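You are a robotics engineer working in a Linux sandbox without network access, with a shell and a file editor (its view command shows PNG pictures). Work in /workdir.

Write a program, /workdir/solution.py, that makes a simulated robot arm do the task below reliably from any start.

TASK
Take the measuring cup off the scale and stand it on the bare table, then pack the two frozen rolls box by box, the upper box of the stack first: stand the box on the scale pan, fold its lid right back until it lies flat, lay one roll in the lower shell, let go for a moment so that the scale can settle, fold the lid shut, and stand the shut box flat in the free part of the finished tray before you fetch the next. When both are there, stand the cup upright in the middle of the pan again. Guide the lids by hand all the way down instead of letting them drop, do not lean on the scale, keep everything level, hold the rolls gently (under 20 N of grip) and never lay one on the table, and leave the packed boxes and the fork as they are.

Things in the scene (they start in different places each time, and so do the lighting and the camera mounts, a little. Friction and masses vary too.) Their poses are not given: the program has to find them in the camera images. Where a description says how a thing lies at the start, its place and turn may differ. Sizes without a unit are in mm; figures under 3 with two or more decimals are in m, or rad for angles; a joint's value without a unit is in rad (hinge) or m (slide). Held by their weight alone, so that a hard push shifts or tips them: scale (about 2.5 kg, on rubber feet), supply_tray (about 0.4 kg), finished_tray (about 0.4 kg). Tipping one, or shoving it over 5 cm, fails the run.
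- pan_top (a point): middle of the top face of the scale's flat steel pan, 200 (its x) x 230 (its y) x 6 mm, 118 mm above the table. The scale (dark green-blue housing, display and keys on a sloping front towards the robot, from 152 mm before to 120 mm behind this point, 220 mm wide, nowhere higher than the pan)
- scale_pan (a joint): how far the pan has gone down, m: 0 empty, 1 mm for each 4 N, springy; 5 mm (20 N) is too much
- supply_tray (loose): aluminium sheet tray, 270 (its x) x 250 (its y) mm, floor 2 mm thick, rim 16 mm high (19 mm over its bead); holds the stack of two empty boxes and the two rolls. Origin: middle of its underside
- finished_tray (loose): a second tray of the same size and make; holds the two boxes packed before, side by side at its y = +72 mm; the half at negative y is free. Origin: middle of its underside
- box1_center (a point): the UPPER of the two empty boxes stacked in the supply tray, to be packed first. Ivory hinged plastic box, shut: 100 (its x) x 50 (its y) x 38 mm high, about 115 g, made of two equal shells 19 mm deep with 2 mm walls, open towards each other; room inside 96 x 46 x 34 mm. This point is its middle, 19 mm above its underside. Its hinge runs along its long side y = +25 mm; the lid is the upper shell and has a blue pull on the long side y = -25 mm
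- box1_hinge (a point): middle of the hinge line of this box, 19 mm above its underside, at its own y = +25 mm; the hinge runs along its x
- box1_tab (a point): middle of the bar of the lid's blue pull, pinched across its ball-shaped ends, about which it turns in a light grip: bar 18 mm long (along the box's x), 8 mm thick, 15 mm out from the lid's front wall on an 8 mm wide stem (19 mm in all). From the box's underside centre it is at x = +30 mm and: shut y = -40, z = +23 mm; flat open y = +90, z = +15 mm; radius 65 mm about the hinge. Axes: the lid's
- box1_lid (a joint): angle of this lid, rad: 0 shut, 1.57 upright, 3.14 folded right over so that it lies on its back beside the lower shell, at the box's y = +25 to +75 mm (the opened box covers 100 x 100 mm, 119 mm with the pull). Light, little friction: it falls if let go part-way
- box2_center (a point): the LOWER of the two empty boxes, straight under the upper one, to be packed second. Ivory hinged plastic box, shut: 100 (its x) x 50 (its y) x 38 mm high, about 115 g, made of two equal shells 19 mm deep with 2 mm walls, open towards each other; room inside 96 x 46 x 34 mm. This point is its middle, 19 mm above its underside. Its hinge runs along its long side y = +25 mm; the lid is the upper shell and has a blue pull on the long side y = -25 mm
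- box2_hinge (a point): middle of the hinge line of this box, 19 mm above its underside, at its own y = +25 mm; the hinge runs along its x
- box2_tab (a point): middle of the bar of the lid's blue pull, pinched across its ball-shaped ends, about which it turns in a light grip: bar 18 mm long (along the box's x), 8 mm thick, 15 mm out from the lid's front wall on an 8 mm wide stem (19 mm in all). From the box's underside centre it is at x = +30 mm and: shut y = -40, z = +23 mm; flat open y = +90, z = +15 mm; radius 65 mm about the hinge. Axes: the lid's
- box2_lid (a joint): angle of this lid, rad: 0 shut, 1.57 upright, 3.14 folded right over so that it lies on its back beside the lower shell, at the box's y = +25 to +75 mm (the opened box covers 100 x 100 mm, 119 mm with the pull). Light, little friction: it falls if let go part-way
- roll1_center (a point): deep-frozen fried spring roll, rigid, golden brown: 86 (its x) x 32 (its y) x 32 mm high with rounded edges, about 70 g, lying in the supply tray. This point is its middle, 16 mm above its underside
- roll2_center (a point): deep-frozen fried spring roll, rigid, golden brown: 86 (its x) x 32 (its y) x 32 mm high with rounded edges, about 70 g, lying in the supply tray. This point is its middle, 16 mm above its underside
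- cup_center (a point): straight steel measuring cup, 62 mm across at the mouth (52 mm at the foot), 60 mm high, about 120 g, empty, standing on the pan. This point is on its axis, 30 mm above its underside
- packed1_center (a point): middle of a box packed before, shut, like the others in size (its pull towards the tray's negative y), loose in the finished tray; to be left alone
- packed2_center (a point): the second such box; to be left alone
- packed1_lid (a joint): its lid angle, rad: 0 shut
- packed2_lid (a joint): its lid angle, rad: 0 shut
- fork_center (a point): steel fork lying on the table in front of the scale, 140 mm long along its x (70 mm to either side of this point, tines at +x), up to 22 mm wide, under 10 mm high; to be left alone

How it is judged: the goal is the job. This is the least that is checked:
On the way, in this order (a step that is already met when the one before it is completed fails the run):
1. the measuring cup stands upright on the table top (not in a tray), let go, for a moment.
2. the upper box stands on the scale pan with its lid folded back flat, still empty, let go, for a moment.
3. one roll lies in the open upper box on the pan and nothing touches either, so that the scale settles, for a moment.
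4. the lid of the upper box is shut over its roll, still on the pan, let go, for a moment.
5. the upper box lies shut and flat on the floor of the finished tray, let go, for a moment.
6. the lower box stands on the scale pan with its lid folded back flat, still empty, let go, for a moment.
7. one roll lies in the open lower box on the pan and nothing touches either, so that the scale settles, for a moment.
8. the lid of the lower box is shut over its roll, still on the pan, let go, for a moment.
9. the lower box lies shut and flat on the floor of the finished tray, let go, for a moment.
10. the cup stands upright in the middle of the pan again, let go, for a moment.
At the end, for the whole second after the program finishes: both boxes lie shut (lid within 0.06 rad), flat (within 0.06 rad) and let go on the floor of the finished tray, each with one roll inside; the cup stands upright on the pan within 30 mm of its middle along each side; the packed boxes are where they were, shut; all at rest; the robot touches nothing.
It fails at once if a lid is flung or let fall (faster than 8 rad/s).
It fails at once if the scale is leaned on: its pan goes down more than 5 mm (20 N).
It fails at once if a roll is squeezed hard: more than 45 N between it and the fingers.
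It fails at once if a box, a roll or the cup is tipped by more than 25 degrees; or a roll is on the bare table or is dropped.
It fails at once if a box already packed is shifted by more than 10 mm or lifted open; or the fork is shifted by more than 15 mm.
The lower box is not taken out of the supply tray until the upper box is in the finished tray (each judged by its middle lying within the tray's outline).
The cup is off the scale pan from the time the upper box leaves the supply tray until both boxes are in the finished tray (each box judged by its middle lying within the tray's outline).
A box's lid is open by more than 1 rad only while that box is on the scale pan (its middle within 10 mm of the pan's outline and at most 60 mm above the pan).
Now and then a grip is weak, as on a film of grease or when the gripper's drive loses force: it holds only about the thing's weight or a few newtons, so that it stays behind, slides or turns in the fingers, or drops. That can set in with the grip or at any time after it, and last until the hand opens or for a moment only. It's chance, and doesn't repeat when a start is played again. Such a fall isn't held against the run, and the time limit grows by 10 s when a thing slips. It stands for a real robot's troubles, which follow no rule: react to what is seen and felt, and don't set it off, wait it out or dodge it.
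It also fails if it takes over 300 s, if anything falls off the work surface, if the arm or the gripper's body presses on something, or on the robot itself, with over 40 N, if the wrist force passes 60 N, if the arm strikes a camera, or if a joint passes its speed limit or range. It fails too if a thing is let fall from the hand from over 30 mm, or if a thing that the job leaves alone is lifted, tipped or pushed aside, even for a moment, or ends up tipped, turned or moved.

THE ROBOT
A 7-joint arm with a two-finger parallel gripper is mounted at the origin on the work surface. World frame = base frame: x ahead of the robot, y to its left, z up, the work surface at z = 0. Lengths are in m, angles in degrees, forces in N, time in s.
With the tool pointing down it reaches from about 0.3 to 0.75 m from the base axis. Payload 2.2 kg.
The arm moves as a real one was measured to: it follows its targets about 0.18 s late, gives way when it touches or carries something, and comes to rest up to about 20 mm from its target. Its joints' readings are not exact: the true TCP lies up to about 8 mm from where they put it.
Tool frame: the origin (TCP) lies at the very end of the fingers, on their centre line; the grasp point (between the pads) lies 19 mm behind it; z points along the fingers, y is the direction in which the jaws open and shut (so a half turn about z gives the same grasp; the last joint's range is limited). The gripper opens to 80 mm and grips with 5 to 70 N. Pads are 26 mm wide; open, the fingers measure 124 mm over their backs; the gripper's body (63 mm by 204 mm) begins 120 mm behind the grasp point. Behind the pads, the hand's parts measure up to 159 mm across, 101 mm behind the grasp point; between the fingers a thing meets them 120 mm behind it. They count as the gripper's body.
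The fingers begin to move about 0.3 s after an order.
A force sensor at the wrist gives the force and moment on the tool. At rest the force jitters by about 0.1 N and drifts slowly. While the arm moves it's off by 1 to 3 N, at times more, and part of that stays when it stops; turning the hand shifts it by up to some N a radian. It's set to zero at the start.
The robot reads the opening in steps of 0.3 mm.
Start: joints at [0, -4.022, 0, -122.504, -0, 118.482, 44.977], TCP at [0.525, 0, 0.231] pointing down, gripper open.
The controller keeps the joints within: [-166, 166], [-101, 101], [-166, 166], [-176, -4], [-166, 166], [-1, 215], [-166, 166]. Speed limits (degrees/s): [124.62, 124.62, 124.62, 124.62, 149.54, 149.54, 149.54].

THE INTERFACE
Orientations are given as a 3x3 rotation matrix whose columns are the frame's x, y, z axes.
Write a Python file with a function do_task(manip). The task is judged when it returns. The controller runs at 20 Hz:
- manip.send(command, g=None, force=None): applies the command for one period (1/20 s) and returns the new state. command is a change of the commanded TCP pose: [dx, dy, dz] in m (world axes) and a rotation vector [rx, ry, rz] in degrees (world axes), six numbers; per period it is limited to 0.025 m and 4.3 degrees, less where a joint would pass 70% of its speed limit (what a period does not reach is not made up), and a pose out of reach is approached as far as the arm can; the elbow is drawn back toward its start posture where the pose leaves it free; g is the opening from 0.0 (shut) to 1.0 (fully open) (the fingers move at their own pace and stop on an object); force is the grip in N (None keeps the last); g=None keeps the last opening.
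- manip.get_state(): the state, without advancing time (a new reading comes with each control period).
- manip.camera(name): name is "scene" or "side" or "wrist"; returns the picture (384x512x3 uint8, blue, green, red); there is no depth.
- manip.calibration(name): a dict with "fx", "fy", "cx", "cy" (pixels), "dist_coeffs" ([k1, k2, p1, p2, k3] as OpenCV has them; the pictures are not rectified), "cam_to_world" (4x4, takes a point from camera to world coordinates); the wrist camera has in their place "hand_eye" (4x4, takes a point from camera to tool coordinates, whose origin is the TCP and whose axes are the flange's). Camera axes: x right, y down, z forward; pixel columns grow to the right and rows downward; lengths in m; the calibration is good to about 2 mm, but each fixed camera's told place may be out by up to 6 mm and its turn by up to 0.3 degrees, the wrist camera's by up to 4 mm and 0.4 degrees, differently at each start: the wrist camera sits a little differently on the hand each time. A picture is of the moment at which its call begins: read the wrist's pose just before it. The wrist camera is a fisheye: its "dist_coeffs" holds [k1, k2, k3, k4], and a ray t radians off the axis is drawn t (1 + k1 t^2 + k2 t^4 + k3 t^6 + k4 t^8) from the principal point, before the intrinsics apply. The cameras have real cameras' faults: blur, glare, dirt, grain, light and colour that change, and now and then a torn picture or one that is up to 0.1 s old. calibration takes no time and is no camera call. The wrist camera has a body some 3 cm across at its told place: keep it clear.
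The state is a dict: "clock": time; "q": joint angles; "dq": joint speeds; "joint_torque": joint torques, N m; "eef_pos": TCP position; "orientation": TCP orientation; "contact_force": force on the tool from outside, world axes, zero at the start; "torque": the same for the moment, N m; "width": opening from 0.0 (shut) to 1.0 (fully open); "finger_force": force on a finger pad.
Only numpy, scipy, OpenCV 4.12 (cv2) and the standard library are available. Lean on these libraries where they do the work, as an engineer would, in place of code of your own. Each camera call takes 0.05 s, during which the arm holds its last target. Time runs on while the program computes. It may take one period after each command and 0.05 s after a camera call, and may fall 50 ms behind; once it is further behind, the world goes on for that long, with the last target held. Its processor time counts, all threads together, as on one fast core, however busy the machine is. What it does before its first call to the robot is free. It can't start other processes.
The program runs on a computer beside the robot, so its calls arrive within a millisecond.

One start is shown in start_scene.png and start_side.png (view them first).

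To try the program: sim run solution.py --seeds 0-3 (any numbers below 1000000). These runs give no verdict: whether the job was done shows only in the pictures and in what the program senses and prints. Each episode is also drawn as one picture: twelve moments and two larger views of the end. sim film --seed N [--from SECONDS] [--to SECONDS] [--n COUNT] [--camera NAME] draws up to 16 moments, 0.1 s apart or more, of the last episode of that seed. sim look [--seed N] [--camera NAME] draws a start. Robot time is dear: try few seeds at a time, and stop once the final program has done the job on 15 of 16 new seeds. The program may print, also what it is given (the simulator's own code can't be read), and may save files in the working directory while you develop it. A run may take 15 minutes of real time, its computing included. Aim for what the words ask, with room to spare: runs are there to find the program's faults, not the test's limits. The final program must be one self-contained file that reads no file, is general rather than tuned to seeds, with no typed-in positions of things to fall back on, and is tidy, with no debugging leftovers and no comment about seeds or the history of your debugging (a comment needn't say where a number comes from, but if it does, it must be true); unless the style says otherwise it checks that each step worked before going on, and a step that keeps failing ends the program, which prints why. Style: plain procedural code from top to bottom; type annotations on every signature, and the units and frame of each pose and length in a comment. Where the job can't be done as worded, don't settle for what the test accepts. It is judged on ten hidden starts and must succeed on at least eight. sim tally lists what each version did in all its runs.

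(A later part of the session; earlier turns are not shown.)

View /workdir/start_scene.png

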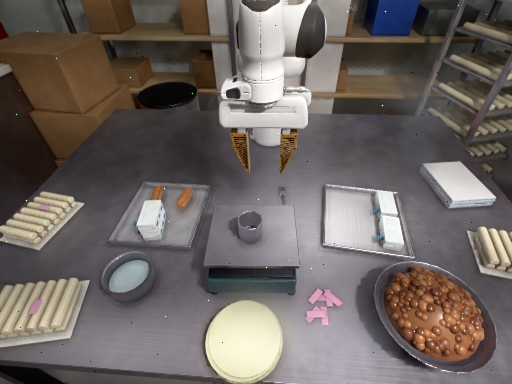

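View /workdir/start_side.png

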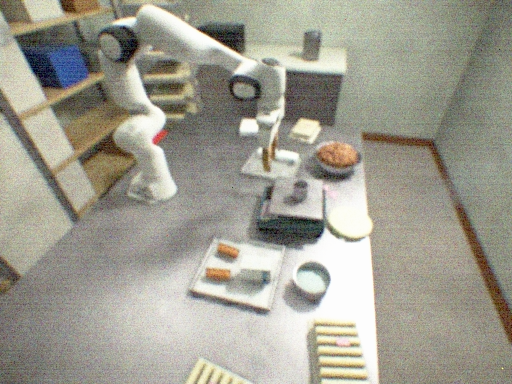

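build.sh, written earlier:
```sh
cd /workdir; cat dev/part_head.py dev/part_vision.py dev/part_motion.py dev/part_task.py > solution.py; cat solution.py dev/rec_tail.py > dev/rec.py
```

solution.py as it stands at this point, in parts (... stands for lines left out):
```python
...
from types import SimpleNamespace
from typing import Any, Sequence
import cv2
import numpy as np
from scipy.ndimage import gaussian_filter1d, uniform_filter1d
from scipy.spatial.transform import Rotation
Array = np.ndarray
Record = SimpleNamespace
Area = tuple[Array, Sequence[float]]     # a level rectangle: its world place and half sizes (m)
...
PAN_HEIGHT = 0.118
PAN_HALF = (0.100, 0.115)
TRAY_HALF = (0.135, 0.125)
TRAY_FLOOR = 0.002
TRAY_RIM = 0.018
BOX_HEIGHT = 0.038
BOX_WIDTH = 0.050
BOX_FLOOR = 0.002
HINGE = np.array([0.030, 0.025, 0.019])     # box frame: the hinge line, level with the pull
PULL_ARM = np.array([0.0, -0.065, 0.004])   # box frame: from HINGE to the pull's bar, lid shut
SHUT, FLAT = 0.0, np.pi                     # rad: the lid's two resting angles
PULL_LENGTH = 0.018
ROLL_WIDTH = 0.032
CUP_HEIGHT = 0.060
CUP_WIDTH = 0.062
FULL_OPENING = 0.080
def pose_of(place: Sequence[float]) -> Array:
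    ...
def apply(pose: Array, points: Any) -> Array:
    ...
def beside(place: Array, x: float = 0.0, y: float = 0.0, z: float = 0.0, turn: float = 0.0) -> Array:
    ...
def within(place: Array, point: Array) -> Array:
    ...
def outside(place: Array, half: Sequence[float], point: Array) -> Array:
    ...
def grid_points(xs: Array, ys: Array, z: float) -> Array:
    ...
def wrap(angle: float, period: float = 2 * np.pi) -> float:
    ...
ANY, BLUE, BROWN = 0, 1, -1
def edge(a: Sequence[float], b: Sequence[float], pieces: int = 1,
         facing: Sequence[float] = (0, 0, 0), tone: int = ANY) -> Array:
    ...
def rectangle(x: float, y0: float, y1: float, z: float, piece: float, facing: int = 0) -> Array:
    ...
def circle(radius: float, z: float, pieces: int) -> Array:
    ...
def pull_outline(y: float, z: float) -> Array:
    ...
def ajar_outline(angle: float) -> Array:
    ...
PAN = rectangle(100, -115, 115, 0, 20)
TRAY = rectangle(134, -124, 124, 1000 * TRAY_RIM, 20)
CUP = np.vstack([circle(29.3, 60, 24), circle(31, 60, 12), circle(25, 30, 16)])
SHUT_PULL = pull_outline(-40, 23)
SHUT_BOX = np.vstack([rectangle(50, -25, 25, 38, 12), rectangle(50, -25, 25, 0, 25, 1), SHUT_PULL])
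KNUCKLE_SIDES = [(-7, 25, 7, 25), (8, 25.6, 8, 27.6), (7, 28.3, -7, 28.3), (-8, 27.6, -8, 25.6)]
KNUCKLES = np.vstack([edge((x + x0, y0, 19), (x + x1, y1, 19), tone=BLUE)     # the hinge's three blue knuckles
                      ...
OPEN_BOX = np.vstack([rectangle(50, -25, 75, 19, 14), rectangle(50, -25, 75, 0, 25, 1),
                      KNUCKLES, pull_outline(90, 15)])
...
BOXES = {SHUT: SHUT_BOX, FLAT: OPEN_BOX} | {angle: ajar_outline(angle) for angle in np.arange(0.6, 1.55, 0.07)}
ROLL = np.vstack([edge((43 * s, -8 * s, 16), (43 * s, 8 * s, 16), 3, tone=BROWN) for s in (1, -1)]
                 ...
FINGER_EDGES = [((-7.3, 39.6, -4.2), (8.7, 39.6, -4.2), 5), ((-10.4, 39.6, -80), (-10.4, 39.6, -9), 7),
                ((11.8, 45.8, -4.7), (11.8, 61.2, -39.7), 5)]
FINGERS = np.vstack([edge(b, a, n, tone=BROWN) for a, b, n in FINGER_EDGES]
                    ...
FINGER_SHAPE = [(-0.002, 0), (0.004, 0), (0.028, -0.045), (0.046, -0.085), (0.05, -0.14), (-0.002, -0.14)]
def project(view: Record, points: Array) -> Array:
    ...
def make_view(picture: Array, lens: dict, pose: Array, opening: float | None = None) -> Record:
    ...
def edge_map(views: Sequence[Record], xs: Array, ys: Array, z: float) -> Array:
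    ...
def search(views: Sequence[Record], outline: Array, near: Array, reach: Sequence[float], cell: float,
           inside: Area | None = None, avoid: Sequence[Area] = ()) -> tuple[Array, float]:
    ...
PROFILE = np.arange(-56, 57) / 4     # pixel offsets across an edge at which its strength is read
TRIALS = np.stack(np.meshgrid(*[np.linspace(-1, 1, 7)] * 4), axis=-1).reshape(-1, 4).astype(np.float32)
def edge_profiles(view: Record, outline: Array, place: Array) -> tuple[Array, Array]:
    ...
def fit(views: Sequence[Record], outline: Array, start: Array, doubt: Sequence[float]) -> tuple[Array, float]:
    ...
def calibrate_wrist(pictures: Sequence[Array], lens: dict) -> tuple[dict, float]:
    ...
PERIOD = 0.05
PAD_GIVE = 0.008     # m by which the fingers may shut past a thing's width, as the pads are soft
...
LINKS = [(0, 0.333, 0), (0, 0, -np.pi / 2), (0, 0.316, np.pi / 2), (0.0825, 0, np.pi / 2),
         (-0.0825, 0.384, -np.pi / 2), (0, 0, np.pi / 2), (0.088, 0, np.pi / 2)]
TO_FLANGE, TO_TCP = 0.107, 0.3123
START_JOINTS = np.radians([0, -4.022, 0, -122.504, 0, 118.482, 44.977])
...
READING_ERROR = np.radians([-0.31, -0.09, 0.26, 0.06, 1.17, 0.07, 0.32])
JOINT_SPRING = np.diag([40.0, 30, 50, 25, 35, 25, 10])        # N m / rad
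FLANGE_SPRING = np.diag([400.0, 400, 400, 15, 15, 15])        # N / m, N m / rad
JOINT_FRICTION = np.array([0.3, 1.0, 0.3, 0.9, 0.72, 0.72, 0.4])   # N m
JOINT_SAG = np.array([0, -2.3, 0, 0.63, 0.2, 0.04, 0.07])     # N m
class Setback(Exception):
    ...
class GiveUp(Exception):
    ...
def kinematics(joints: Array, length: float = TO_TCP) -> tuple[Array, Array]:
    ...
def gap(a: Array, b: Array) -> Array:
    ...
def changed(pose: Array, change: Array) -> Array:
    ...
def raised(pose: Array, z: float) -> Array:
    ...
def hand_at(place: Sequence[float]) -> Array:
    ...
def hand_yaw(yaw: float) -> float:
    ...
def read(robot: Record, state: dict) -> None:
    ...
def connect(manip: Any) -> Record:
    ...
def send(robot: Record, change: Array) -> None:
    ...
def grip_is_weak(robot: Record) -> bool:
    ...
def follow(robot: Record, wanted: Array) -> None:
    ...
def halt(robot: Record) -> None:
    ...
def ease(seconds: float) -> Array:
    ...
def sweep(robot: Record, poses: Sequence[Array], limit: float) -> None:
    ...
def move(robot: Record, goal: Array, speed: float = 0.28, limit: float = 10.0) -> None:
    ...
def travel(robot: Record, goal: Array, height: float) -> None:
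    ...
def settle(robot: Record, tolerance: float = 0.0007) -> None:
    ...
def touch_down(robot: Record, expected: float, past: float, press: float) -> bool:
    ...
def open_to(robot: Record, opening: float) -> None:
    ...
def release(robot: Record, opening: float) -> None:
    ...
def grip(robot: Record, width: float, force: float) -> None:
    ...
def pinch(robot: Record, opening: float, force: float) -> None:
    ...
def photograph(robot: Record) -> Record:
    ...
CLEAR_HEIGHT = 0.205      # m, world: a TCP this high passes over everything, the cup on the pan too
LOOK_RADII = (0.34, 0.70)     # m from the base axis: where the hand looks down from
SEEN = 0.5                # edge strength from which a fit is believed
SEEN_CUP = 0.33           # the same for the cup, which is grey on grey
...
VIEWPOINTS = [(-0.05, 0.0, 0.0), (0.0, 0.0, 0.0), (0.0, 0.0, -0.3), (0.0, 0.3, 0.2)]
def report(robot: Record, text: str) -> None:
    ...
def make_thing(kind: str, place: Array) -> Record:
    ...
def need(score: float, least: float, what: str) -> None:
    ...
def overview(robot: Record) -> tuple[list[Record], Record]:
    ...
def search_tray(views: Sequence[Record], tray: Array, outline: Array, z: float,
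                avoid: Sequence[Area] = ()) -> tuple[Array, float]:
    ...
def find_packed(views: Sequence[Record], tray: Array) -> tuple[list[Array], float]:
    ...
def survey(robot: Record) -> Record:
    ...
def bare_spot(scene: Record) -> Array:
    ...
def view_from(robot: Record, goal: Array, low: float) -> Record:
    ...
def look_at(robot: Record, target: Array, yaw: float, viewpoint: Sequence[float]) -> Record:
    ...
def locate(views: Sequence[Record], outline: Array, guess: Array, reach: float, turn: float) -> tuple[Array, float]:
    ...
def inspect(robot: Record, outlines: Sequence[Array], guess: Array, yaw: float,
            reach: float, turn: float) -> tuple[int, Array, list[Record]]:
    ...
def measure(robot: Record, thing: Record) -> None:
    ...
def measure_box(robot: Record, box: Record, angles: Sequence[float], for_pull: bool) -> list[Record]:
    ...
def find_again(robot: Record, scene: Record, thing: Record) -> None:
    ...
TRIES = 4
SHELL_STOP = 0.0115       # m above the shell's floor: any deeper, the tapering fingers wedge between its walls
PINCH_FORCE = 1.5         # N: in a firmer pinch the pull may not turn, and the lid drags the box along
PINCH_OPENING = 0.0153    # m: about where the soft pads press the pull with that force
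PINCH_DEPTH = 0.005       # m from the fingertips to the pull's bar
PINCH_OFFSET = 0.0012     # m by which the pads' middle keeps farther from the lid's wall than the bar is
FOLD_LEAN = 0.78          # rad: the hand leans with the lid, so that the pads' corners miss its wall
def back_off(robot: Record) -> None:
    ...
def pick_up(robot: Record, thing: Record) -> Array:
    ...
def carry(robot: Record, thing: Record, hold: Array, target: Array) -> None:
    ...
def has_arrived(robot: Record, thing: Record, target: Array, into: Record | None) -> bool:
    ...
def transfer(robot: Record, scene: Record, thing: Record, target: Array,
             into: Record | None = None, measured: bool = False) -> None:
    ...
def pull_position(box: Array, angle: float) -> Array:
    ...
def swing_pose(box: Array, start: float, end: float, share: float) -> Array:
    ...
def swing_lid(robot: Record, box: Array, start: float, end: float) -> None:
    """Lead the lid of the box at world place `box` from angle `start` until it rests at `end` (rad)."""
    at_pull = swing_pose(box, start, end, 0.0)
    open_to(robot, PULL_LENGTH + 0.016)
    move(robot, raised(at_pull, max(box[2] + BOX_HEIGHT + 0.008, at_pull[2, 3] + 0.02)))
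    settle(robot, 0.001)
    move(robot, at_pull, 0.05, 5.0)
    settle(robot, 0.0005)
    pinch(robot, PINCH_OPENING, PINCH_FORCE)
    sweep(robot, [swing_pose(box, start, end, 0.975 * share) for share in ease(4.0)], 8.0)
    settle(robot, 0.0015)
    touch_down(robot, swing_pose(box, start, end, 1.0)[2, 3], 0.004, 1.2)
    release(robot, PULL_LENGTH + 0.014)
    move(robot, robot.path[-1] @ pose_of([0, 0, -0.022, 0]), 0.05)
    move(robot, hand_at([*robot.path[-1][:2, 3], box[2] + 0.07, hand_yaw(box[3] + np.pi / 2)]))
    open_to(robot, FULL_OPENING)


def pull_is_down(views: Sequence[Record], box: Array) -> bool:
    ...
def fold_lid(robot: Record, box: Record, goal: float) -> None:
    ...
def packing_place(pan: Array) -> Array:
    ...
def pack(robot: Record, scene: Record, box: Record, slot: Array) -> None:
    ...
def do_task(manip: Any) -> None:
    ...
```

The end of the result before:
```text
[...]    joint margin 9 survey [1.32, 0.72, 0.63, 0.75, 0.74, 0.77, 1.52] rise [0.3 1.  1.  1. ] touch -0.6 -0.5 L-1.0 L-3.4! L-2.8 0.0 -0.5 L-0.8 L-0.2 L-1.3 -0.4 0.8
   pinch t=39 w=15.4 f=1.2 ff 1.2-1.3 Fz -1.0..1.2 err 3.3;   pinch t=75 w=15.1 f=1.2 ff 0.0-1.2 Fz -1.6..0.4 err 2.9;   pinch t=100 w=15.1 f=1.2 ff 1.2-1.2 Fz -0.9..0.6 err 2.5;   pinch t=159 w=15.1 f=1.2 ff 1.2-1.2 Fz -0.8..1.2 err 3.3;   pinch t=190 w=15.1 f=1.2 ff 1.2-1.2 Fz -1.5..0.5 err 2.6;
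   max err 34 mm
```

```bash
cd /workdir; sed -i 's/1.0)\[2, 3\], 0.004, 1.2)/1.0)[2, 3], 0.006, 1.2)/' dev/part_task.py; sh dev/build.sh; awk 'length>120{print "long: "FNR}' solution.py; wc -l solution.py; sed -n 1,540p solution.py
```

```bash
cd /workdir; sed -n '/^# -* handling things/,$p' dev/part_task.py
```

```text
984 solution.py
"""Pack two frozen rolls into hinged boxes on a scale, with a 7-joint arm and its cameras.

Conventions, unless a comment says otherwise: lengths in m, angles in rad, forces in N, time in s.
"World" is the robot's base frame as the joint readings report it.
A *place* is [x, y, z, yaw] in the world: the middle of a thing's underside and its turn about z.
A *pose* is a 4x4 matrix from a frame to the world; the hand's pose is that of the TCP.
An *outline* has one row per short straight edge of a thing, in the thing's own frame:
    [start xyz, end xyz, facing xyz, tone]. The edge shows only to a camera on its `facing` side
    (zero: always). `tone` is the colour to the left of the edge, seen from above.
"""
from types import SimpleNamespace
from typing import Any, Sequence

import cv2
import numpy as np
from scipy.ndimage import gaussian_filter1d, uniform_filter1d
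from scipy.spatial.transform import Rotation

Array = np.ndarray
Record = SimpleNamespace
Area = tuple[Array, Sequence[float]]     # a level rectangle: its world place and half sizes (m)
cv2.setNumThreads(1)

# Sizes of the things, m.
PAN_HEIGHT = 0.118
PAN_HALF = (0.100, 0.115)
TRAY_HALF = (0.135, 0.125)
TRAY_FLOOR = 0.002
TRAY_RIM = 0.018
BOX_HEIGHT = 0.038
BOX_WIDTH = 0.050
BOX_FLOOR = 0.002
HINGE = np.array([0.030, 0.025, 0.019])     # box frame: the hinge line, level with the pull
PULL_ARM = np.array([0.0, -0.065, 0.004])   # box frame: from HINGE to the pull's bar, lid shut
SHUT, FLAT = 0.0, np.pi                     # rad: the lid's two resting angles
PULL_LENGTH = 0.018
ROLL_WIDTH = 0.032
CUP_HEIGHT = 0.060
CUP_WIDTH = 0.062
FULL_OPENING = 0.080


# ---------------------------------------------------------------- geometry

def pose_of(place: Sequence[float]) -> Array:
    """Pose of a level frame at `place` ([x, y, z] m, yaw rad, world)."""
    c, s = np.cos(place[3]), np.sin(place[3])
    return np.array([[c, -s, 0, place[0]], [s, c, 0, place[1]], [0, 0, 1, place[2]], [0, 0, 0, 1.0]])


def apply(pose: Array, points: Any) -> Array:
    """Points (m) taken through a 4x4 transform."""
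    return np.asarray(points, float) @ pose[:3, :3].T + pose[:3, 3]


def beside(place: Array, x: float = 0.0, y: float = 0.0, z: float = 0.0, turn: float = 0.0) -> Array:
    """The world place that lies at x, y, z (m) and `turn` (rad) in the frame of `place`."""
    return np.r_[apply(pose_of(place), [x, y, z]), place[3] + turn]


def within(place: Array, point: Array) -> Array:
    """World `point` (m) in the frame of `place`."""
    return apply(np.linalg.inv(pose_of(place)), np.asarray(point)[..., :3])


def outside(place: Array, half: Sequence[float], point: Array) -> Array:
    """How far (m) world `point` is outside the rectangle of half sizes `half` (m) at `place`."""
    return (np.abs(within(place, point)[..., :2]) - half).max(axis=-1)


def grid_points(xs: Array, ys: Array, z: float) -> Array:
    """The world points (m) of the grid xs by ys at height z."""
    return np.stack(np.broadcast_arrays(xs[:, None], ys[None, :], z), axis=-1)


def wrap(angle: float, period: float = 2 * np.pi) -> float:
    """`angle` (rad) brought to within half a `period` of zero."""
    return (angle + period / 2) % period - period / 2


# ---------------------------------------------------------------- outlines

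ANY, BLUE, BROWN = 0, 1, -1


def edge(a: Sequence[float], b: Sequence[float], pieces: int = 1,
         facing: Sequence[float] = (0, 0, 0), tone: int = ANY) -> Array:
    """Outline rows for the edge from a to b (mm, the thing's frame), cut into `pieces`."""
    points = np.linspace(a, b, pieces + 1) / 1000
    return np.c_[points[:-1], points[1:], np.tile([*facing, tone], (pieces, 1))]


def rectangle(x: float, y0: float, y1: float, z: float, piece: float, facing: int = 0) -> Array:
    """Outline of [-x, x] by [y0, y1] at height z, in pieces of about `piece` (all mm).

    `facing` is 1 for edges on outer walls, -1 on inner walls and 0 for those always in sight."""
    corners = np.array([[x, y0, z], [x, y1, z], [-x, y1, z], [-x, y0, z], [x, y0, z]], float)
    rows = []
    for a, b in zip(corners, corners[1:]):
        length = np.linalg.norm(b - a)
        outward = np.cross(b - a, [0, 0, 1]) / length
        rows.append(edge(a, b, max(1, round(length / piece)), facing * outward))
    return np.vstack(rows)


def circle(radius: float, z: float, pieces: int) -> Array:
    """Outline of a level circle (mm)."""
    angles = np.linspace(0, 2 * np.pi, pieces + 1)
    points = np.c_[radius * np.cos(angles), radius * np.sin(angles), np.full(pieces + 1, z)]
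    return np.vstack([edge(a, b) for a, b in zip(points, points[1:])])


def pull_outline(y: float, z: float) -> Array:
    """Outline of the blue pull with its bar at y, z (mm, box frame)."""
    out = np.sign(y)
    sides = [((-4, -12), (-4, -5)), ((-9, -2.5), (-9, 2.5)), ((-6, 4), (0, 4)),
             ((0, 4), (6, 4)), ((9, 2.5), (9, -2.5)), ((4, -5), (4, -12))]
    rows = [edge(*[(30 + u, y + out * v, z) for u, v in side[::-int(out)]], tone=BLUE) for side in sides]
    return np.vstack(rows + rows)     # counted twice: its colour shows even where glare hides the box


def ajar_outline(angle: float) -> Array:
    """Outline of a box whose lid stands open by `angle` (rad), short of upright."""
    lid = np.vstack([rectangle(50, -25, 25, 38, 12), edge((-50, -25, 19), (50, -25, 19), 8), pull_outline(-40, 23)])
    turn = Rotation.from_rotvec([-angle, 0, 0])
    lid[:, :6] = (HINGE + turn.apply(lid[:, :6].reshape(-1, 3) - HINGE)).reshape(-1, 6)
    return np.vstack([lid, edge((-50, -25, 19), (50, -25, 19), 8)])


# The numbers below are in mm, each in its thing's own frame.
PAN = rectangle(100, -115, 115, 0, 20)
TRAY = rectangle(134, -124, 124, 1000 * TRAY_RIM, 20)
CUP = np.vstack([circle(29.3, 60, 24), circle(31, 60, 12), circle(25, 30, 16)])
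SHUT_PULL = pull_outline(-40, 23)
SHUT_BOX = np.vstack([rectangle(50, -25, 25, 38, 12), rectangle(50, -25, 25, 0, 25, 1), SHUT_PULL])
KNUCKLE_SIDES = [(-7, 25, 7, 25), (8, 25.6, 8, 27.6), (7, 28.3, -7, 28.3), (-8, 27.6, -8, 25.6)]
KNUCKLES = np.vstack([edge((x + x0, y0, 19), (x + x1, y1, 19), tone=BLUE)     # the hinge's three blue knuckles
                      for x in (-32, 0, 32) for x0, y0, x1, y1 in KNUCKLE_SIDES])
OPEN_BOX = np.vstack([rectangle(50, -25, 75, 19, 14), rectangle(50, -25, 75, 0, 25, 1),
                      KNUCKLES, pull_outline(90, 15)])
# Outlines by the lid's angle (rad): shut, flat open, and around its balance, where friction can hold it.
BOXES = {SHUT: SHUT_BOX, FLAT: OPEN_BOX} | {angle: ajar_outline(angle) for angle in np.arange(0.6, 1.55, 0.07)}
ROLL = np.vstack([edge((43 * s, -8 * s, 16), (43 * s, 8 * s, 16), 3, tone=BROWN) for s in (1, -1)]
                 + [edge((33 * s, 17 * s, 16), (-33 * s, 17 * s, 16), 5, tone=BROWN) for s in (1, -1)])
# The open fingers as the wrist camera sees them: tip, inner edge and back of each (mm, tool frame).
FINGER_EDGES = [((-7.3, 39.6, -4.2), (8.7, 39.6, -4.2), 5), ((-10.4, 39.6, -80), (-10.4, 39.6, -9), 7),
                ((11.8, 45.8, -4.7), (11.8, 61.2, -39.7), 5)]
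FINGERS = np.vstack([edge(b, a, n, tone=BROWN) for a, b, n in FINGER_EDGES]
                    + [edge(np.multiply(a, [1, -1, 1]), np.multiply(b, [1, -1, 1]), n, tone=BROWN)
                       for a, b, n in FINGER_EDGES])
# What a finger hides, generously: (y from its pad, z) in m, tool frame.
FINGER_SHAPE = [(-0.002, 0), (0.004, 0), (0.028, -0.045), (0.046, -0.085), (0.05, -0.14), (-0.002, -0.14)]


# ---------------------------------------------------------------- seeing

def project(view: Record, points: Array) -> Array:
    """Pixel columns and rows (float32) at which `view` draws world `points` (m)."""
    lens = view.lens
    local = (points - view.pose[:3, 3]) @ view.pose[:3, :3]
    radius = np.hypot(local[..., 0], local[..., 1]) + 1e-9
    if "hand_eye" in lens:
        angle = np.arctan2(radius, local[..., 2])
        scale = angle * np.polyval([*lens["dist_coeffs"][3::-1], 1.0], angle * angle) / radius
    else:
        scale = 1 / np.maximum(local[..., 2], 1e-3)
    pixels = local[..., :2] * scale[..., None] * [lens["fx"], lens["fy"]] + [lens["cx"], lens["cy"]]
    return pixels.astype(np.float32)


def make_view(picture: Array, lens: dict, pose: Array, opening: float | None = None) -> Record:
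    """A picture taken from camera `pose` (world), as brightness, blueness and greenness.

    With `opening` (m) given, the fingers are marked as hiding what is behind them."""
    blue, green, red = cv2.split(picture.astype(np.float32))
    grey = (blue + green + red) / 3
    colours = cv2.merge([grey, blue - red, green - (blue + red) / 2]) * (100 / max(float(grey.mean()), 30.0))
    clear = np.zeros(grey.shape, np.uint8)
    clear[2:-2, 2:-2] = 1
    if opening is not None:
        in_tool = Record(lens=lens, pose=lens["hand_eye"])
        corners = np.array([[x, y, z] for x in (-0.015, 0.014) for y, z in FINGER_SHAPE])
        for side in (1, -1):
            pixels = project(in_tool, (corners + [0, opening / 2, 0]) * [1, side, 1])
            cv2.fillConvexPoly(clear, cv2.convexHull(pixels.round().astype(np.int32)), 0)
    return Record(picture=picture, colours=colours, clear=clear, lens=lens, pose=pose)


def edge_map(views: Sequence[Record], xs: Array, ys: Array, z: float) -> Array:
    """Edges that the views show in the plane at height z, on the grid xs by ys (m, world).

    Channels: any edge as a doubled-angle vector (2), the direction in which it gets bluer (2)."""
    grid = grid_points(xs, ys, z)
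    total = np.zeros((len(xs), len(ys), 4), np.float32)
    seen = np.zeros((len(xs), len(ys)), np.float32)
    for view in views:
        pixels = project(view, grid)
        flat = cv2.GaussianBlur(cv2.remap(view.colours, pixels, None, cv2.INTER_LINEAR), (0, 0), 0.7)
        clear = cv2.erode(cv2.remap(view.clear, pixels, None, cv2.INTER_NEAREST), np.ones((5, 5), np.uint8))
        gx, gy = cv2.Sobel(flat, -1, 0, 1, scale=1 / 8), cv2.Sobel(flat, -1, 1, 0, scale=1 / 8)
        xx, yy, xy = (gx * gx).sum(axis=2), (gy * gy).sum(axis=2), (gx * gy).sum(axis=2)
        any_gain = clear / (xx + yy + 2.0 ** 2)
        tone_gain = clear / (np.hypot(gx[..., 1], gy[..., 1]) + 3.0)
        total += cv2.merge([(xx - yy) * any_gain, 2 * xy * any_gain, gx[..., 1] * tone_gain, gy[..., 1] * tone_gain])
        seen += clear
    return cv2.GaussianBlur(total / np.maximum(seen, max(1, len(views) / 2))[..., None], (0, 0), 0.7)


def search(views: Sequence[Record], outline: Array, near: Array, reach: Sequence[float], cell: float,
           inside: Area | None = None, avoid: Sequence[Area] = ()) -> tuple[Array, float]:
    """The place that suits `outline` best, and its score (up to 1), at the height of place `near`.

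    Tries everything within `reach` (x m, y m, yaw rad; world) of `near` in steps of `cell` (m),
    with the thing's middle in the area `inside`, if given, and in none of the areas to `avoid`."""
    rows = outline[~outline[:, 6:9].any(axis=1)]
    middles = (rows[:, :3] + rows[:, 3:6]) / 2
    levels = np.round(middles[:, 2] / 0.001) * 0.001
    headings = np.arctan2(rows[:, 4] - rows[:, 1], rows[:, 3] - rows[:, 0]) + np.pi / 2
    radius = np.hypot(middles[:, 0], middles[:, 1]).max()
    rim = int(radius / cell) + 2
    nx, ny = (int(r / cell) for r in reach[:2])
    xs, ys = (near[i] + cell * np.arange(-n - rim, n + rim + 1) for i, n in enumerate((nx, ny)))
    maps = {z: cv2.split(edge_map(views, xs, ys, near[2] + z)) for z in set(levels)}
    points = grid_points(xs[rim:-rim], ys[rim:-rim], near[2])
    blank = np.zeros(points.shape[:2], np.float32)
    if inside is not None:
        blank[outside(*inside, points) > 0] = -np.inf
    for area in avoid:
        blank[outside(*area, points) < 0] = -np.inf
    best, best_score = np.array(near, float), -np.inf
    for yaw in near[3] + np.linspace(-reach[2], reach[2], 2 * int(reach[2] * radius / cell / 1.5) + 1):
        score = blank.copy()
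        corners = rim + np.round(apply(pose_of([0, 0, 0, yaw]), middles)[:, :2] / cell).astype(int)
        for (i, j), z, normal, tone in zip(corners, levels, headings + yaw, rows[:, 9]):
            first, gain, angle = (2, tone, normal) if tone else (0, 1.0, 2 * normal)
            for channel, weight in ((first, np.cos(angle)), (first + 1, np.sin(angle))):
                score += float(gain * weight) * maps[z][channel][i:i + 2 * nx + 1, j:j + 2 * ny + 1]
        peak = np.unravel_index(score.argmax(), score.shape)
        if score[peak] / len(rows) > best_score:
            best, best_score = np.r_[points[peak], yaw], float(score[peak]) / len(rows)
    return best, best_score


PROFILE = np.arange(-56, 57) / 4     # pixel offsets across an edge at which its strength is read
TRIALS = np.stack(np.meshgrid(*[np.linspace(-1, 1, 7)] * 4), axis=-1).reshape(-1, 4).astype(np.float32)


def edge_profiles(view: Record, outline: Array, place: Array) -> tuple[Array, Array]:
    """For each edge in sight with `outline` at `place` (world): its strength at each PROFILE
    offset, and the pixels by which it shifts per m or rad of each of the place's four numbers."""
    pose = pose_of(place)
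    a, b = apply(pose, outline[:, :3]), apply(pose, outline[:, 3:6])
    along = project(view, a[:, None] + (b - a)[:, None] * np.linspace(0.06, 0.94, 8)[:, None])
    tangent = along[:, -1] - along[:, 0]
    normal = tangent[:, ::-1] * [1, -1] / (np.linalg.norm(tangent, axis=1, keepdims=True) + 1e-9)
    middle = (a + b) / 2
    ray = view.pose[:3, 3] - middle
    shown = (outline[:, 6:9] @ pose[:3, :3].T * ray).sum(axis=1) > 0.1 * np.linalg.norm(ray, axis=1)
    shown |= ~outline[:, 6:9].any(axis=1)
    pixels = (along[:, :, None] + normal[:, None, None] * PROFILE[:, None]).astype(np.float32)
    flat, shape = pixels.reshape(-1, len(PROFILE), 2), pixels.shape[:3]
    clear = cv2.remap(view.clear, flat, None, cv2.INTER_NEAREST).reshape(shape).min(axis=1)
    shown &= clear[:, np.abs(PROFILE) <= 4].all(axis=1)
    colours = cv2.remap(view.colours, flat, None, cv2.INTER_LINEAR, borderMode=cv2.BORDER_REPLICATE)
    slope = 4 * gaussian_filter1d(colours.reshape(*shape, 3).mean(axis=1), 2.5, axis=1, order=1)
    tone = outline[:, 9:]
    strength = np.where(tone == ANY, np.linalg.norm(slope, axis=2), np.maximum(slope[..., 1] * tone, 0))
    strength = np.log1p(strength * clear / 1.5)
    strength -= uniform_filter1d(strength, 49, axis=1)
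    moves = [*np.eye(3), np.cross([0, 0, 1], middle - place[:3])]
    here = project(view, middle)
    shift = [((project(view, middle + 1e-3 * move) - here) * normal).sum(axis=1) / 1e-3 for move in moves]
    return strength[shown], np.transpose(shift)[shown]


def fit(views: Sequence[Record], outline: Array, start: Array, doubt: Sequence[float]) -> tuple[Array, float]:
    """Refine the world place `start` of `outline`, known to about `doubt` (m, m, m, rad).

    Returns the place and the mean strength of its edges, which is near 0 where nothing is."""
    place, strength = np.array(start, float), 0.0
    for spans in ((3.0, 1.2), (1.0, 0.4, 0.12)):     # pixels
        profiles, shifts = (np.vstack(part) for part in zip(*(edge_profiles(v, outline, place) for v in views)))
        if len(shifts) < len(outline) / 4:
            return place, 0.0
        spread, axes = np.linalg.eigh(shifts.T @ shifts / len(shifts) + np.diag(1 / np.square(doubt)))
        step = np.zeros(4)
        for span in spans:
            steps = step + span * TRIALS @ (axes / np.sqrt(spread)).T
            index = np.clip((steps @ shifts.T - PROFILE[0]) * 4, 0, len(PROFILE) - 1.001)
            low = index.astype(int) + np.arange(len(shifts)) * len(PROFILE)
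            values = profiles.take(low)
            scores = (values + (profiles.take(low + 1) - values) * (index % 1)).mean(axis=1)
            best = np.argmax(scores - 0.02 * np.square((place + steps - start) / doubt).sum(axis=1))
            step, strength = steps[best], float(scores[best])
        place += step
    return place, strength


def calibrate_wrist(pictures: Sequence[Array], lens: dict) -> tuple[dict, float]:
    """`lens` with its hand_eye corrected by where the pictures show the open fingers, and the fit's strength."""
    views = [make_view(picture, lens, lens["hand_eye"]) for picture in pictures]
    place = np.zeros(4)
    for _ in range(3):
        place, _ = fit(views, FINGERS, place, (0.004, 0.004, 0.004, 0.004))
    colourless = np.c_[FINGERS[:, :9], np.full(len(FINGERS), ANY)]     # brightness is sharper than colour
    place, strength = fit(views, colourless, place, (0.002, 0.002, 0.002, 0.002))
    return dict(lens, hand_eye=np.linalg.inv(pose_of(place)) @ lens["hand_eye"]), strength


# ---------------------------------------------------------------- moving the arm

PERIOD = 0.05
PAD_GIVE = 0.008     # m by which the fingers may shut past a thing's width, as the pads are soft
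# Modified Denavit-Hartenberg rows (a m, d m, alpha rad), and the way on to the flange and TCP (m).
LINKS = [(0, 0.333, 0), (0, 0, -np.pi / 2), (0, 0.316, np.pi / 2), (0.0825, 0, np.pi / 2),
         (-0.0825, 0.384, -np.pi / 2), (0, 0, np.pi / 2), (0.088, 0, np.pi / 2)]
TO_FLANGE, TO_TCP = 0.107, 0.3123
START_JOINTS = np.radians([0, -4.022, 0, -122.504, 0, 118.482, 44.977])
# Measured on this arm: what its joint readings lack (rad), and a model of how it follows a target.
READING_ERROR = np.radians([-0.31, -0.09, 0.26, 0.06, 1.17, 0.07, 0.32])
JOINT_SPRING = np.diag([40.0, 30, 50, 25, 35, 25, 10])        # N m / rad
FLANGE_SPRING = np.diag([400.0, 400, 400, 15, 15, 15])        # N / m, N m / rad
JOINT_FRICTION = np.array([0.3, 1.0, 0.3, 0.9, 0.72, 0.72, 0.4])   # N m
JOINT_SAG = np.array([0, -2.3, 0, 0.63, 0.2, 0.04, 0.07])     # N m


class Setback(Exception):
    """A step went wrong in a way that a new look and a new try may mend."""


class GiveUp(Exception):
    """The job cannot go on."""


def kinematics(joints: Array, length: float = TO_TCP) -> tuple[Array, Array]:
    """World pose and 6x7 Jacobian of the tool frame `length` (m) past the wrist, for `joints` (rad)."""
    pose, axes, origins = np.eye(4), [], []
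    for (a, d, alpha), angle in zip(LINKS, joints):
        ca, sa, c, s = np.cos(alpha), np.sin(alpha), np.cos(angle), np.sin(angle)
        pose = pose @ [[c, -s, 0, a], [s * ca, c * ca, -sa, -d * sa], [s * sa, c * sa, ca, d * ca], [0, 0, 0, 1]]
        axes.append(pose[:3, 2])
        origins.append(pose[:3, 3])
    pose = pose @ pose_of([0, 0, length, -START_JOINTS[6]])
    return pose, np.hstack([np.cross(axes, pose[:3, 3] - origins), axes]).T


def gap(a: Array, b: Array) -> Array:
    """The change from pose b to pose a: [m, rotation vector in rad], world axes."""
    return np.r_[a[:3, 3] - b[:3, 3], Rotation.from_matrix(a[:3, :3] @ b[:3, :3].T).as_rotvec()]


def changed(pose: Array, change: Array) -> Array:
    """`pose` after a `change` of [m, rotation vector in rad], world axes."""
    result = np.eye(4)
    result[:3, :3] = Rotation.from_rotvec(change[3:]).as_matrix() @ pose[:3, :3]
    result[:3, 3] = pose[:3, 3] + change[:3]
    return result


def raised(pose: Array, z: float) -> Array:
    """`pose` moved straight up or down to world height z (m)."""
    return changed(pose, np.array([0, 0, z - pose[2, 3], 0, 0, 0]))


def hand_at(place: Sequence[float]) -> Array:
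    """The world pose of a hand that points down with its TCP and x axis as `place` has them."""
    return pose_of(place) @ np.diag([1.0, -1, -1, 1])


def hand_yaw(yaw: float) -> float:
    """Of `yaw` (rad, world) and its half turn, the one well inside the last joint's range."""
    return wrap(yaw - 0.5, np.pi) + 0.5


def read(robot: Record, state: dict) -> None:
    """Take in a new state: the hand's world pose, the opening (m) and the force on the tool (N)."""
    robot.state = state
    robot.pose, robot.jacobian = kinematics(np.radians(state["q"]) + READING_ERROR)
    robot.twist = robot.jacobian @ np.radians(state["dq"])     # m/s, rad/s
    robot.opening = state["width"] * FULL_OPENING
    robot.forces = robot.forces[-9:] + [np.array(state["contact_force"])]


def connect(manip: Any) -> Record:
    """The record of everything that the program keeps about the robot.

    `commanded` is the world pose last commanded and `path` the last wanted ones; `friction` is the way
    each joint is being pushed (-1 to 1) and `drift` the summed error (m, rad); `fingers` is the order
    to the gripper; `held` is the width (m) and `load` the weight (N) of what is gripped."""
    robot = Record(manip=manip, lens=manip.calibration("wrist"), forces=[], commanded=kinematics(START_JOINTS)[0],
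                   friction=np.zeros(7), drift=np.zeros(6), fingers=(1.0, None), held=None, load=0.0, weak=0)
    read(robot, manip.get_state())
    robot.path = [robot.pose] * 6
    return robot


def send(robot: Record, change: Array) -> None:
    """Spend one period on a `change` of the commanded pose (m, rad; world); notice a lost grip."""
    robot.commanded = changed(robot.commanded, change)
    read(robot, robot.manip.send(np.r_[change[:3], np.degrees(change[3:])], *robot.fingers))
    if robot.held is not None:
        robot.weak = robot.weak + 1 if robot.state["finger_force"] < robot.fingers[1] / 2 else 0
        if robot.opening < robot.held - PAD_GIVE - 0.001:
            robot.held, robot.load = None, 0.0
            raise Setback("it slipped out of the fingers")


def grip_is_weak(robot: Record) -> bool:
    """Whether the fingers have pressed with under half their force for the last 0.2 s."""
    return robot.weak * PERIOD >= 0.2


def follow(robot: Record, wanted: Array) -> None:
    """Spend one period steering to world pose `wanted`, which the hand reaches three periods later.

    The command is led past `wanted` by what the arm's springs need against friction and weight."""
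    path = robot.path = robot.path[-5:] + [wanted]
    joints, jacobian = np.radians(robot.state["q"]), robot.jacobian
    inverse, flange = np.linalg.pinv(jacobian), kinematics(joints, TO_FLANGE)[1]
    stride = gap(path[-1], path[-2])
    speed = max(np.linalg.norm(stride[:3]), np.linalg.norm(gap(path[-5], path[-6])[:3])) / PERIOD
    error = gap(path[-4], robot.pose) + 0.12 * (gap(path[-3], path[-5]) / (2 * PERIOD) - robot.twist)
    error /= 1 + (speed / 0.15) ** 2
    robot.friction = np.clip(robot.friction + inverse @ (stride + 0.165 * error) / 0.0017, -1, 1)
    stuck = speed == 0 and np.linalg.norm(error[:3]) > 0.003 and np.linalg.norm(robot.forces[-1]) < 4.0
    robot.drift += (0.1 if stuck else 0.01) * error     # stuck in the air: part of a command was cut off
    torque = JOINT_FRICTION * (0.82 * robot.friction + 0.2 * np.clip(inverse @ error / 0.004, -1, 1))
    torque += JOINT_SAG + robot.load * jacobian[2]
    lead = jacobian @ np.linalg.solve(JOINT_SPRING + flange.T @ FLANGE_SPRING @ flange, torque)
    lead += robot.drift + 0.25 * error + 0.2 * stride + 4 * (stride - gap(path[-2], path[-3]))
    change = gap(changed(wanted, lead + gap(kinematics(joints)[0], robot.pose)), robot.commanded)
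    send(robot, change / max(1.0, np.linalg.norm(change[:3]) / 0.024, np.linalg.norm(change[3:]) / 0.072,
                             np.abs(inverse @ change).max() / 0.07))


def halt(robot: Record) -> None:
    """Drop the rest of a move: let the hand run out, though not downwards, and keep it there."""
    run_out = robot.twist * 0.25
    run_out[2] = max(run_out[2], 0.0)
    robot.path = [changed(robot.pose, run_out)] * 6
    robot.friction = np.zeros(7)
    for _ in range(6):
        follow(robot, robot.path[-1])


def ease(seconds: float) -> Array:
    """The share of a move of `seconds` that is done after each period, with a soft start and end."""
    count = max(int(np.ceil(seconds / PERIOD)), 4)
    time = np.arange(1, count + 1) / count
    return time * time * (3 - 2 * time)


def sweep(robot: Record, poses: Sequence[Array], limit: float) -> None:
    """Lead the hand through world `poses`, one each period; stop at a force of `limit` (N)."""
    before = np.median(robot.forces, axis=0)
    for pose in poses:
        follow(robot, pose)
        if np.linalg.norm(np.mean(robot.forces[-2:], axis=0) - before) > limit:
            halt(robot)
            raise Setback("the hand met something on its way")


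def move(robot: Record, goal: Array, speed: float = 0.28, limit: float = 10.0) -> None:
    """Go straight to world pose `goal` at a mean `speed` (m/s) at most; stop at a force of `limit` (N)."""
    start = robot.path[-1]
    change = gap(goal, start)
    distance, angle = np.linalg.norm(change[:3]), np.linalg.norm(change[3:])
    if distance > 1e-4 or angle > 1e-3:
        joint_way = np.abs(np.linalg.pinv(robot.jacobian) @ change).max()     # rad, roughly
        seconds = max(distance / speed, np.sqrt(distance / 0.2), angle / 0.88, np.sqrt(angle / 0.8),
                      min(joint_way / 0.7, 2.0))
        sweep(robot, [changed(start, share * change) for share in ease(seconds)], limit)


def travel(robot: Record, goal: Array, height: float) -> None:
    """Go to world pose `goal`, crossing over with the TCP at `height` (m, world) or higher."""
    move(robot, raised(robot.path[-1], max(robot.path[-1][2, 3], height)))
    move(robot, raised(goal, max(goal[2, 3], height)))
    move(robot, goal)


def settle(robot: Record, tolerance: float = 0.0007) -> None:
    """Stay with the last wanted pose until the TCP rests within `tolerance` (m) of it, 1.5 s at most."""
    for count in range(30):
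        follow(robot, robot.path[-1])
        near = np.linalg.norm(robot.pose[:3, 3] - robot.path[-1][:3, 3]) < tolerance * (1 + count / 20)
        if count >= 3 and near and np.linalg.norm(robot.twist[:3]) < 0.005:
            return


def touch_down(robot: Record, expected: float, past: float, press: float) -> bool:
    """Lower the hand until something bears `press` (N); False if nothing does.

    That is expected at TCP height `expected` (m, world) and sought down to `past` (m) below it."""
    free = np.median(robot.forces[-6:], axis=0)[2]
    speed, waited = 0.0, 0
    while waited < 8:
        z = robot.path[-1][2, 3]
        speed = min(speed + 0.008, float(np.clip(2.5 * (z - expected), 0.010, 0.040)))     # m/s
        waited += z <= expected - past + 1e-6
        follow(robot, raised(robot.path[-1], max(z - speed * PERIOD, expected - past)))
        push = np.mean(robot.forces[-2:], axis=0)[2] - free
        stalled = -robot.twist[2] < 0.6 * speed
        if (push > press and stalled) or push > press + 3:
            robot.path = [raised(robot.path[-1], robot.pose[2, 3])] * 6
            return True
    return False


def open_to(robot: Record, opening: float) -> None:
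    """Order the fingers to `opening` (m) without waiting for them."""
    robot.held, robot.load = None, 0.0
    robot.fingers = (min(opening / FULL_OPENING, 1.0), robot.fingers[1])


def release(robot: Record, opening: float) -> None:
    """Open the fingers to `opening` (m) and wait until they are there."""
    open_to(robot, opening)
    for count in range(30):
        follow(robot, robot.path[-1])
        if count >= 7 and robot.opening > opening - 0.001:
            return


def grip(robot: Record, width: float, force: float) -> None:
    """Close the fingers with `force` (N) on something that should be `width` (m) across."""
    robot.fingers = (0.0, force)
    openings = []
    while len(openings) < 40 and (len(openings) < 11 or np.ptp(openings[-4:]) > 0.0004):
        follow(robot, robot.path[-1])
        openings.append(robot.opening)
    if not width - PAD_GIVE < robot.opening < width + 0.004:
        raise Setback(f"the fingers shut to {1000 * robot.opening:.0f} mm, not {1000 * width:.0f} mm")
    if robot.state["finger_force"] < force / 2:
        raise Setback("the grip is weak")
    robot.held, robot.weak = width, 0


def pinch(robot: Record, opening: float, force: float) -> None:
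    """Pinch with about `force` (N), less than the gripper's least, by stopping the fingers near `opening` (m)."""
```

```text
# ---------------------------------------------------------------- handling things

TRIES = 4
SHELL_STOP = 0.0115       # m above the shell's floor: any deeper, the tapering fingers wedge between its walls
PINCH_FORCE = 1.5         # N: in a firmer pinch the pull may not turn, and the lid drags the box along
PINCH_OPENING = 0.0153    # m: about where the soft pads press the pull with that force
PINCH_DEPTH = 0.005       # m from the fingertips to the pull's bar
PINCH_OFFSET = 0.0012     # m by which the pads' middle keeps farther from the lid's wall than the bar is
FOLD_LEAN = 0.78          # rad: the hand leans with the lid, so that the pads' corners miss its wall


def back_off(robot: Record) -> None:
    """After a setback: set down whatever is still held, let go and withdraw upwards."""
    try:
        halt(robot)
        if robot.held is not None:
            touch_down(robot, 0.0, 0.0, 1.4)
    except Setback:
        halt(robot)
    release(robot, min(robot.opening + 0.006, FULL_OPENING))
    move(robot, raised(robot.path[-1], robot.pose[2, 3] + 0.05), 0.1, 25.0)
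    release(robot, FULL_OPENING)


def pick_up(robot: Record, thing: Record) -> Array:
    """Grip `thing` across its middle; return the hand's place in the thing's frame."""
    place, yaw = thing.place, hand_yaw(thing.place[3])
    goal = hand_at([place[0], place[1], place[2] + thing.hold, yaw])
    open_to(robot, thing.width + 0.018)
    move(robot, raised(goal, place[2] + thing.top + 0.012))
    settle(robot, 0.0015)
    try:
        move(robot, goal, 0.06, 5.0)
    except Setback:
        if robot.pose[2, 3] > place[2] + thing.top - 0.011:     # a little short is still deep enough
            raise
        move(robot, raised(goal, robot.pose[2, 3] + 0.002))
    settle(robot)
    grip(robot, thing.width, thing.force)
    robot.load = thing.weight
    along, _, up = within(place, robot.pose[:3, 3])
    return np.array([along, 0.0, up, yaw - place[3]])


def carry(robot: Record, thing: Record, hold: Array, target: Array) -> None:
    """Carry `thing`, held with the hand at `hold` in its frame, to world place `target` and let go."""
    goal = beside(target, *hold)
    if abs(wrap(goal[3] - hand_yaw(goal[3]))) > 1:     # out of the wrist's range: end for end will do
        target = beside(target, turn=np.pi)
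        goal = beside(target, *hold)
    start = robot.path[-1]
    height = PAN_HEIGHT + hold[2] + (0.045 if thing.kind == "roll" else 0.03)     # m, world: clears the scale
    try:
        move(robot, raised(start, height))
        if grip_is_weak(robot):
            move(robot, raised(start, start[2, 3] + 0.025), 0.15, 5.0)
            raise Setback("the grip has gone weak")
        travel(robot, hand_at(goal + [0, 0, 0.035, 0]), height)
        settle(robot, 0.001)
        if thing.kind == "roll":
            touch_down(robot, goal[2], goal[2] - target[2] - SHELL_STOP, 1.4)
        elif not touch_down(robot, goal[2], 0.012, 1.8):
            raise Setback("nothing bore it where it should stand")
    except Setback:
        thing.place[:2] = robot.pose[:2, 3]
        raise
    thing.place = target.copy()
    release(robot, ROLL_WIDTH + 0.002 if thing.kind == "roll" else thing.width + 0.012)
    if thing.kind == "roll" and robot.state["finger_force"] > 1.0:     # the fingers' backs press on the shell
        release(robot, ROLL_WIDTH + 0.0005)
    move(robot, raised(robot.path[-1], max(target[2] + thing.top + 0.015, robot.pose[2, 3] + 0.03)), 0.1)
    open_to(robot, FULL_OPENING)


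def has_arrived(robot: Record, thing: Record, target: Array, into: Record | None) -> bool:
    """Look whether `thing` rests at world place `target`, or in the lower shell of box `into` if given."""
    if into is not None:
        views = measure_box(robot, into, (FLAT, SHUT), True)
        place, strength = locate(views, ROLL, beside(into.place, z=BOX_FLOOR), 0.02, 0.3)
        target, half = into.place, (0.0065, 0.009)     # m, box frame
        if strength < 0.7 * SEEN:     # the shell shades it
            return False
        thing.place = place
    elif thing.kind == "box" and target[2] == PAN_HEIGHT:
        measure_box(robot, thing, (SHUT, FLAT), True)
        half = (0.015, 0.015)
    else:
        measure(robot, thing)
        half = (0.010, 0.010)
    square = not thing.symmetry or abs(wrap(thing.place[3] - target[3], np.pi)) < 0.2
    return bool(square and outside(target, half, thing.place) < 0)


def transfer(robot: Record, scene: Record, thing: Record, target: Array,
             into: Record | None = None, measured: bool = False) -> None:
    """Move `thing` to world place `target`, which is in the open box `into` if that is given.

    `measured` says that thing.place comes from a close look just taken."""
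    for attempt in range(TRIES):
        try:
            if attempt:
                if into is not None:
                    measure_box(robot, into, (FLAT,), False)
                    target = beside(into.place, z=BOX_FLOOR)
                find_again(robot, scene, thing)
                if np.linalg.norm((thing.place - target)[:3]) < 0.012 and has_arrived(robot, thing, target, into):
                    return
            if attempt or not measured:
                measure(robot, thing)
            carry(robot, thing, pick_up(robot, thing), target)
            if has_arrived(robot, thing, target, into):
                return
            raise Setback("it has come to rest away from its place")
        except Setback as reason:
            report(robot, f"moving the {thing.kind}: {reason}")
            back_off(robot)
    raise GiveUp(f"the {thing.kind} could not be moved in {TRIES} tries")


def pull_position(box: Array, angle: float) -> Array:
    """World position (m) of the pull's bar for a box at world place `box`, its lid open by `angle` (rad)."""
    return apply(pose_of(box), HINGE + Rotation.from_rotvec([-angle, 0, 0]).apply(PULL_ARM))


def swing_pose(box: Array, start: float, end: float, share: float) -> Array:
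    """The hand's world pose when `share` of the lid's way from angle `start` to `end` (rad) is done.

    `box` is the box's world place."""
    along, across = pose_of(box)[:3, :2].T
    lean = -np.sign(end - start) * FOLD_LEAN * share * along
    bar_to_tcp = -np.sign(end - start) * PINCH_OFFSET * across - [0, 0, PINCH_DEPTH]
    position = pull_position(box, start + share * (end - start)) + Rotation.from_rotvec(lean).apply(bar_to_tcp)
    return changed(hand_at([*position, hand_yaw(box[3] + np.pi / 2)]), np.r_[0, 0, 0, lean])


def swing_lid(robot: Record, box: Array, start: float, end: float) -> None:
    """Lead the lid of the box at world place `box` from angle `start` until it rests at `end` (rad)."""
    at_pull = swing_pose(box, start, end, 0.0)
    open_to(robot, PULL_LENGTH + 0.016)
    move(robot, raised(at_pull, max(box[2] + BOX_HEIGHT + 0.008, at_pull[2, 3] + 0.02)))
    settle(robot, 0.001)
    move(robot, at_pull, 0.05, 5.0)
    settle(robot, 0.0005)
    pinch(robot, PINCH_OPENING, PINCH_FORCE)
    sweep(robot, [swing_pose(box, start, end, 0.975 * share) for share in ease(4.0)], 8.0)
    settle(robot, 0.0015)
    touch_down(robot, swing_pose(box, start, end, 1.0)[2, 3], 0.006, 1.2)
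    release(robot, PULL_LENGTH + 0.014)
    move(robot, robot.path[-1] @ pose_of([0, 0, -0.022, 0]), 0.05)
    move(robot, hand_at([*robot.path[-1][:2, 3], box[2] + 0.07, hand_yaw(box[3] + np.pi / 2)]))
    open_to(robot, FULL_OPENING)


def pull_is_down(views: Sequence[Record], box: Array) -> bool:
    """Whether the pull shows at the height at which a shut lid has it, for the box at world place `box`."""
    place, strength = fit(views, SHUT_PULL, box, (0.003, 0.003, 0.006, 1e-4))
    return bool(strength > 0.3 and place[2] - box[2] < 0.0055)


def fold_lid(robot: Record, box: Record, goal: float) -> None:
    """Fold the lid of `box`, which has just been measured, to `goal` (SHUT or FLAT), and see that it is so."""
    for attempt in range(TRIES):
        try:
            if attempt:
                measure_box(robot, box, sorted(BOXES, key=lambda angle: abs(angle - np.pi / 2)), True)
            if box.lid != goal:
                swing_lid(robot, box.place, box.lid, goal)
            views = measure_box(robot, box, (goal, FLAT - goal), False)
            if box.lid != goal:
                raise Setback("it has not gone over")
            if goal == SHUT and not pull_is_down(views, box.place):
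                raise Setback("it stands ajar")
            return
        except Setback as reason:
            report(robot, f"folding the lid: {reason}")
            back_off(robot)
    raise GiveUp(f"the lid could not be folded in {TRIES} tries")


# ---------------------------------------------------------------- the job

def packing_place(pan: Array) -> Array:
    """World place for a box on the pan at world place `pan`, leaving room for the open lid.

    The hinge points at the robot, so that the hand leaning to either side stays within reach."""
    hinge = beside(pan, -0.028)
    hinge[3] += np.clip(wrap(np.arctan2(hinge[1], hinge[0]) - pan[3]), -0.3, 0.3)
    return beside(hinge, y=-HINGE[1])


def pack(robot: Record, scene: Record, box: Record, slot: Array) -> None:
    """Pack the next roll into `box` on the scale and stand the box at world place `slot`."""
    transfer(robot, scene, box, packing_place(scene.pan))
    report(robot, "box on the pan")
    fold_lid(robot, box, FLAT)
    report(robot, "lid open")
    roll = scene.rolls.pop(0)
    transfer(robot, scene, roll, beside(box.place, z=BOX_FLOOR), into=box)
    box.weight += roll.weight
    report(robot, "roll in the box")
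    fold_lid(robot, box, SHUT)
    report(robot, "lid shut")
    transfer(robot, scene, box, slot, measured=True)
    report(robot, "box in the finished tray")


def do_task(manip: Any) -> None:
    """Clear the scale, pack both rolls, and put the cup back."""
    robot = connect(manip)
    try:
        scene = survey(robot)
        transfer(robot, scene, scene.cup, bare_spot(scene))
        report(robot, "cup on the table")
        for box, x in zip(scene.boxes, (0.062, -0.062)):     # m, finished tray's frame, in its free half
            pack(robot, scene, box, beside(scene.finished, x, -0.044, TRAY_FLOOR))
        transfer(robot, scene, scene.cup, scene.pan)
        report(robot, "cup back on the pan: done")
    except (GiveUp, Setback) as reason:
        report(robot, f"stopped: {reason}")
```

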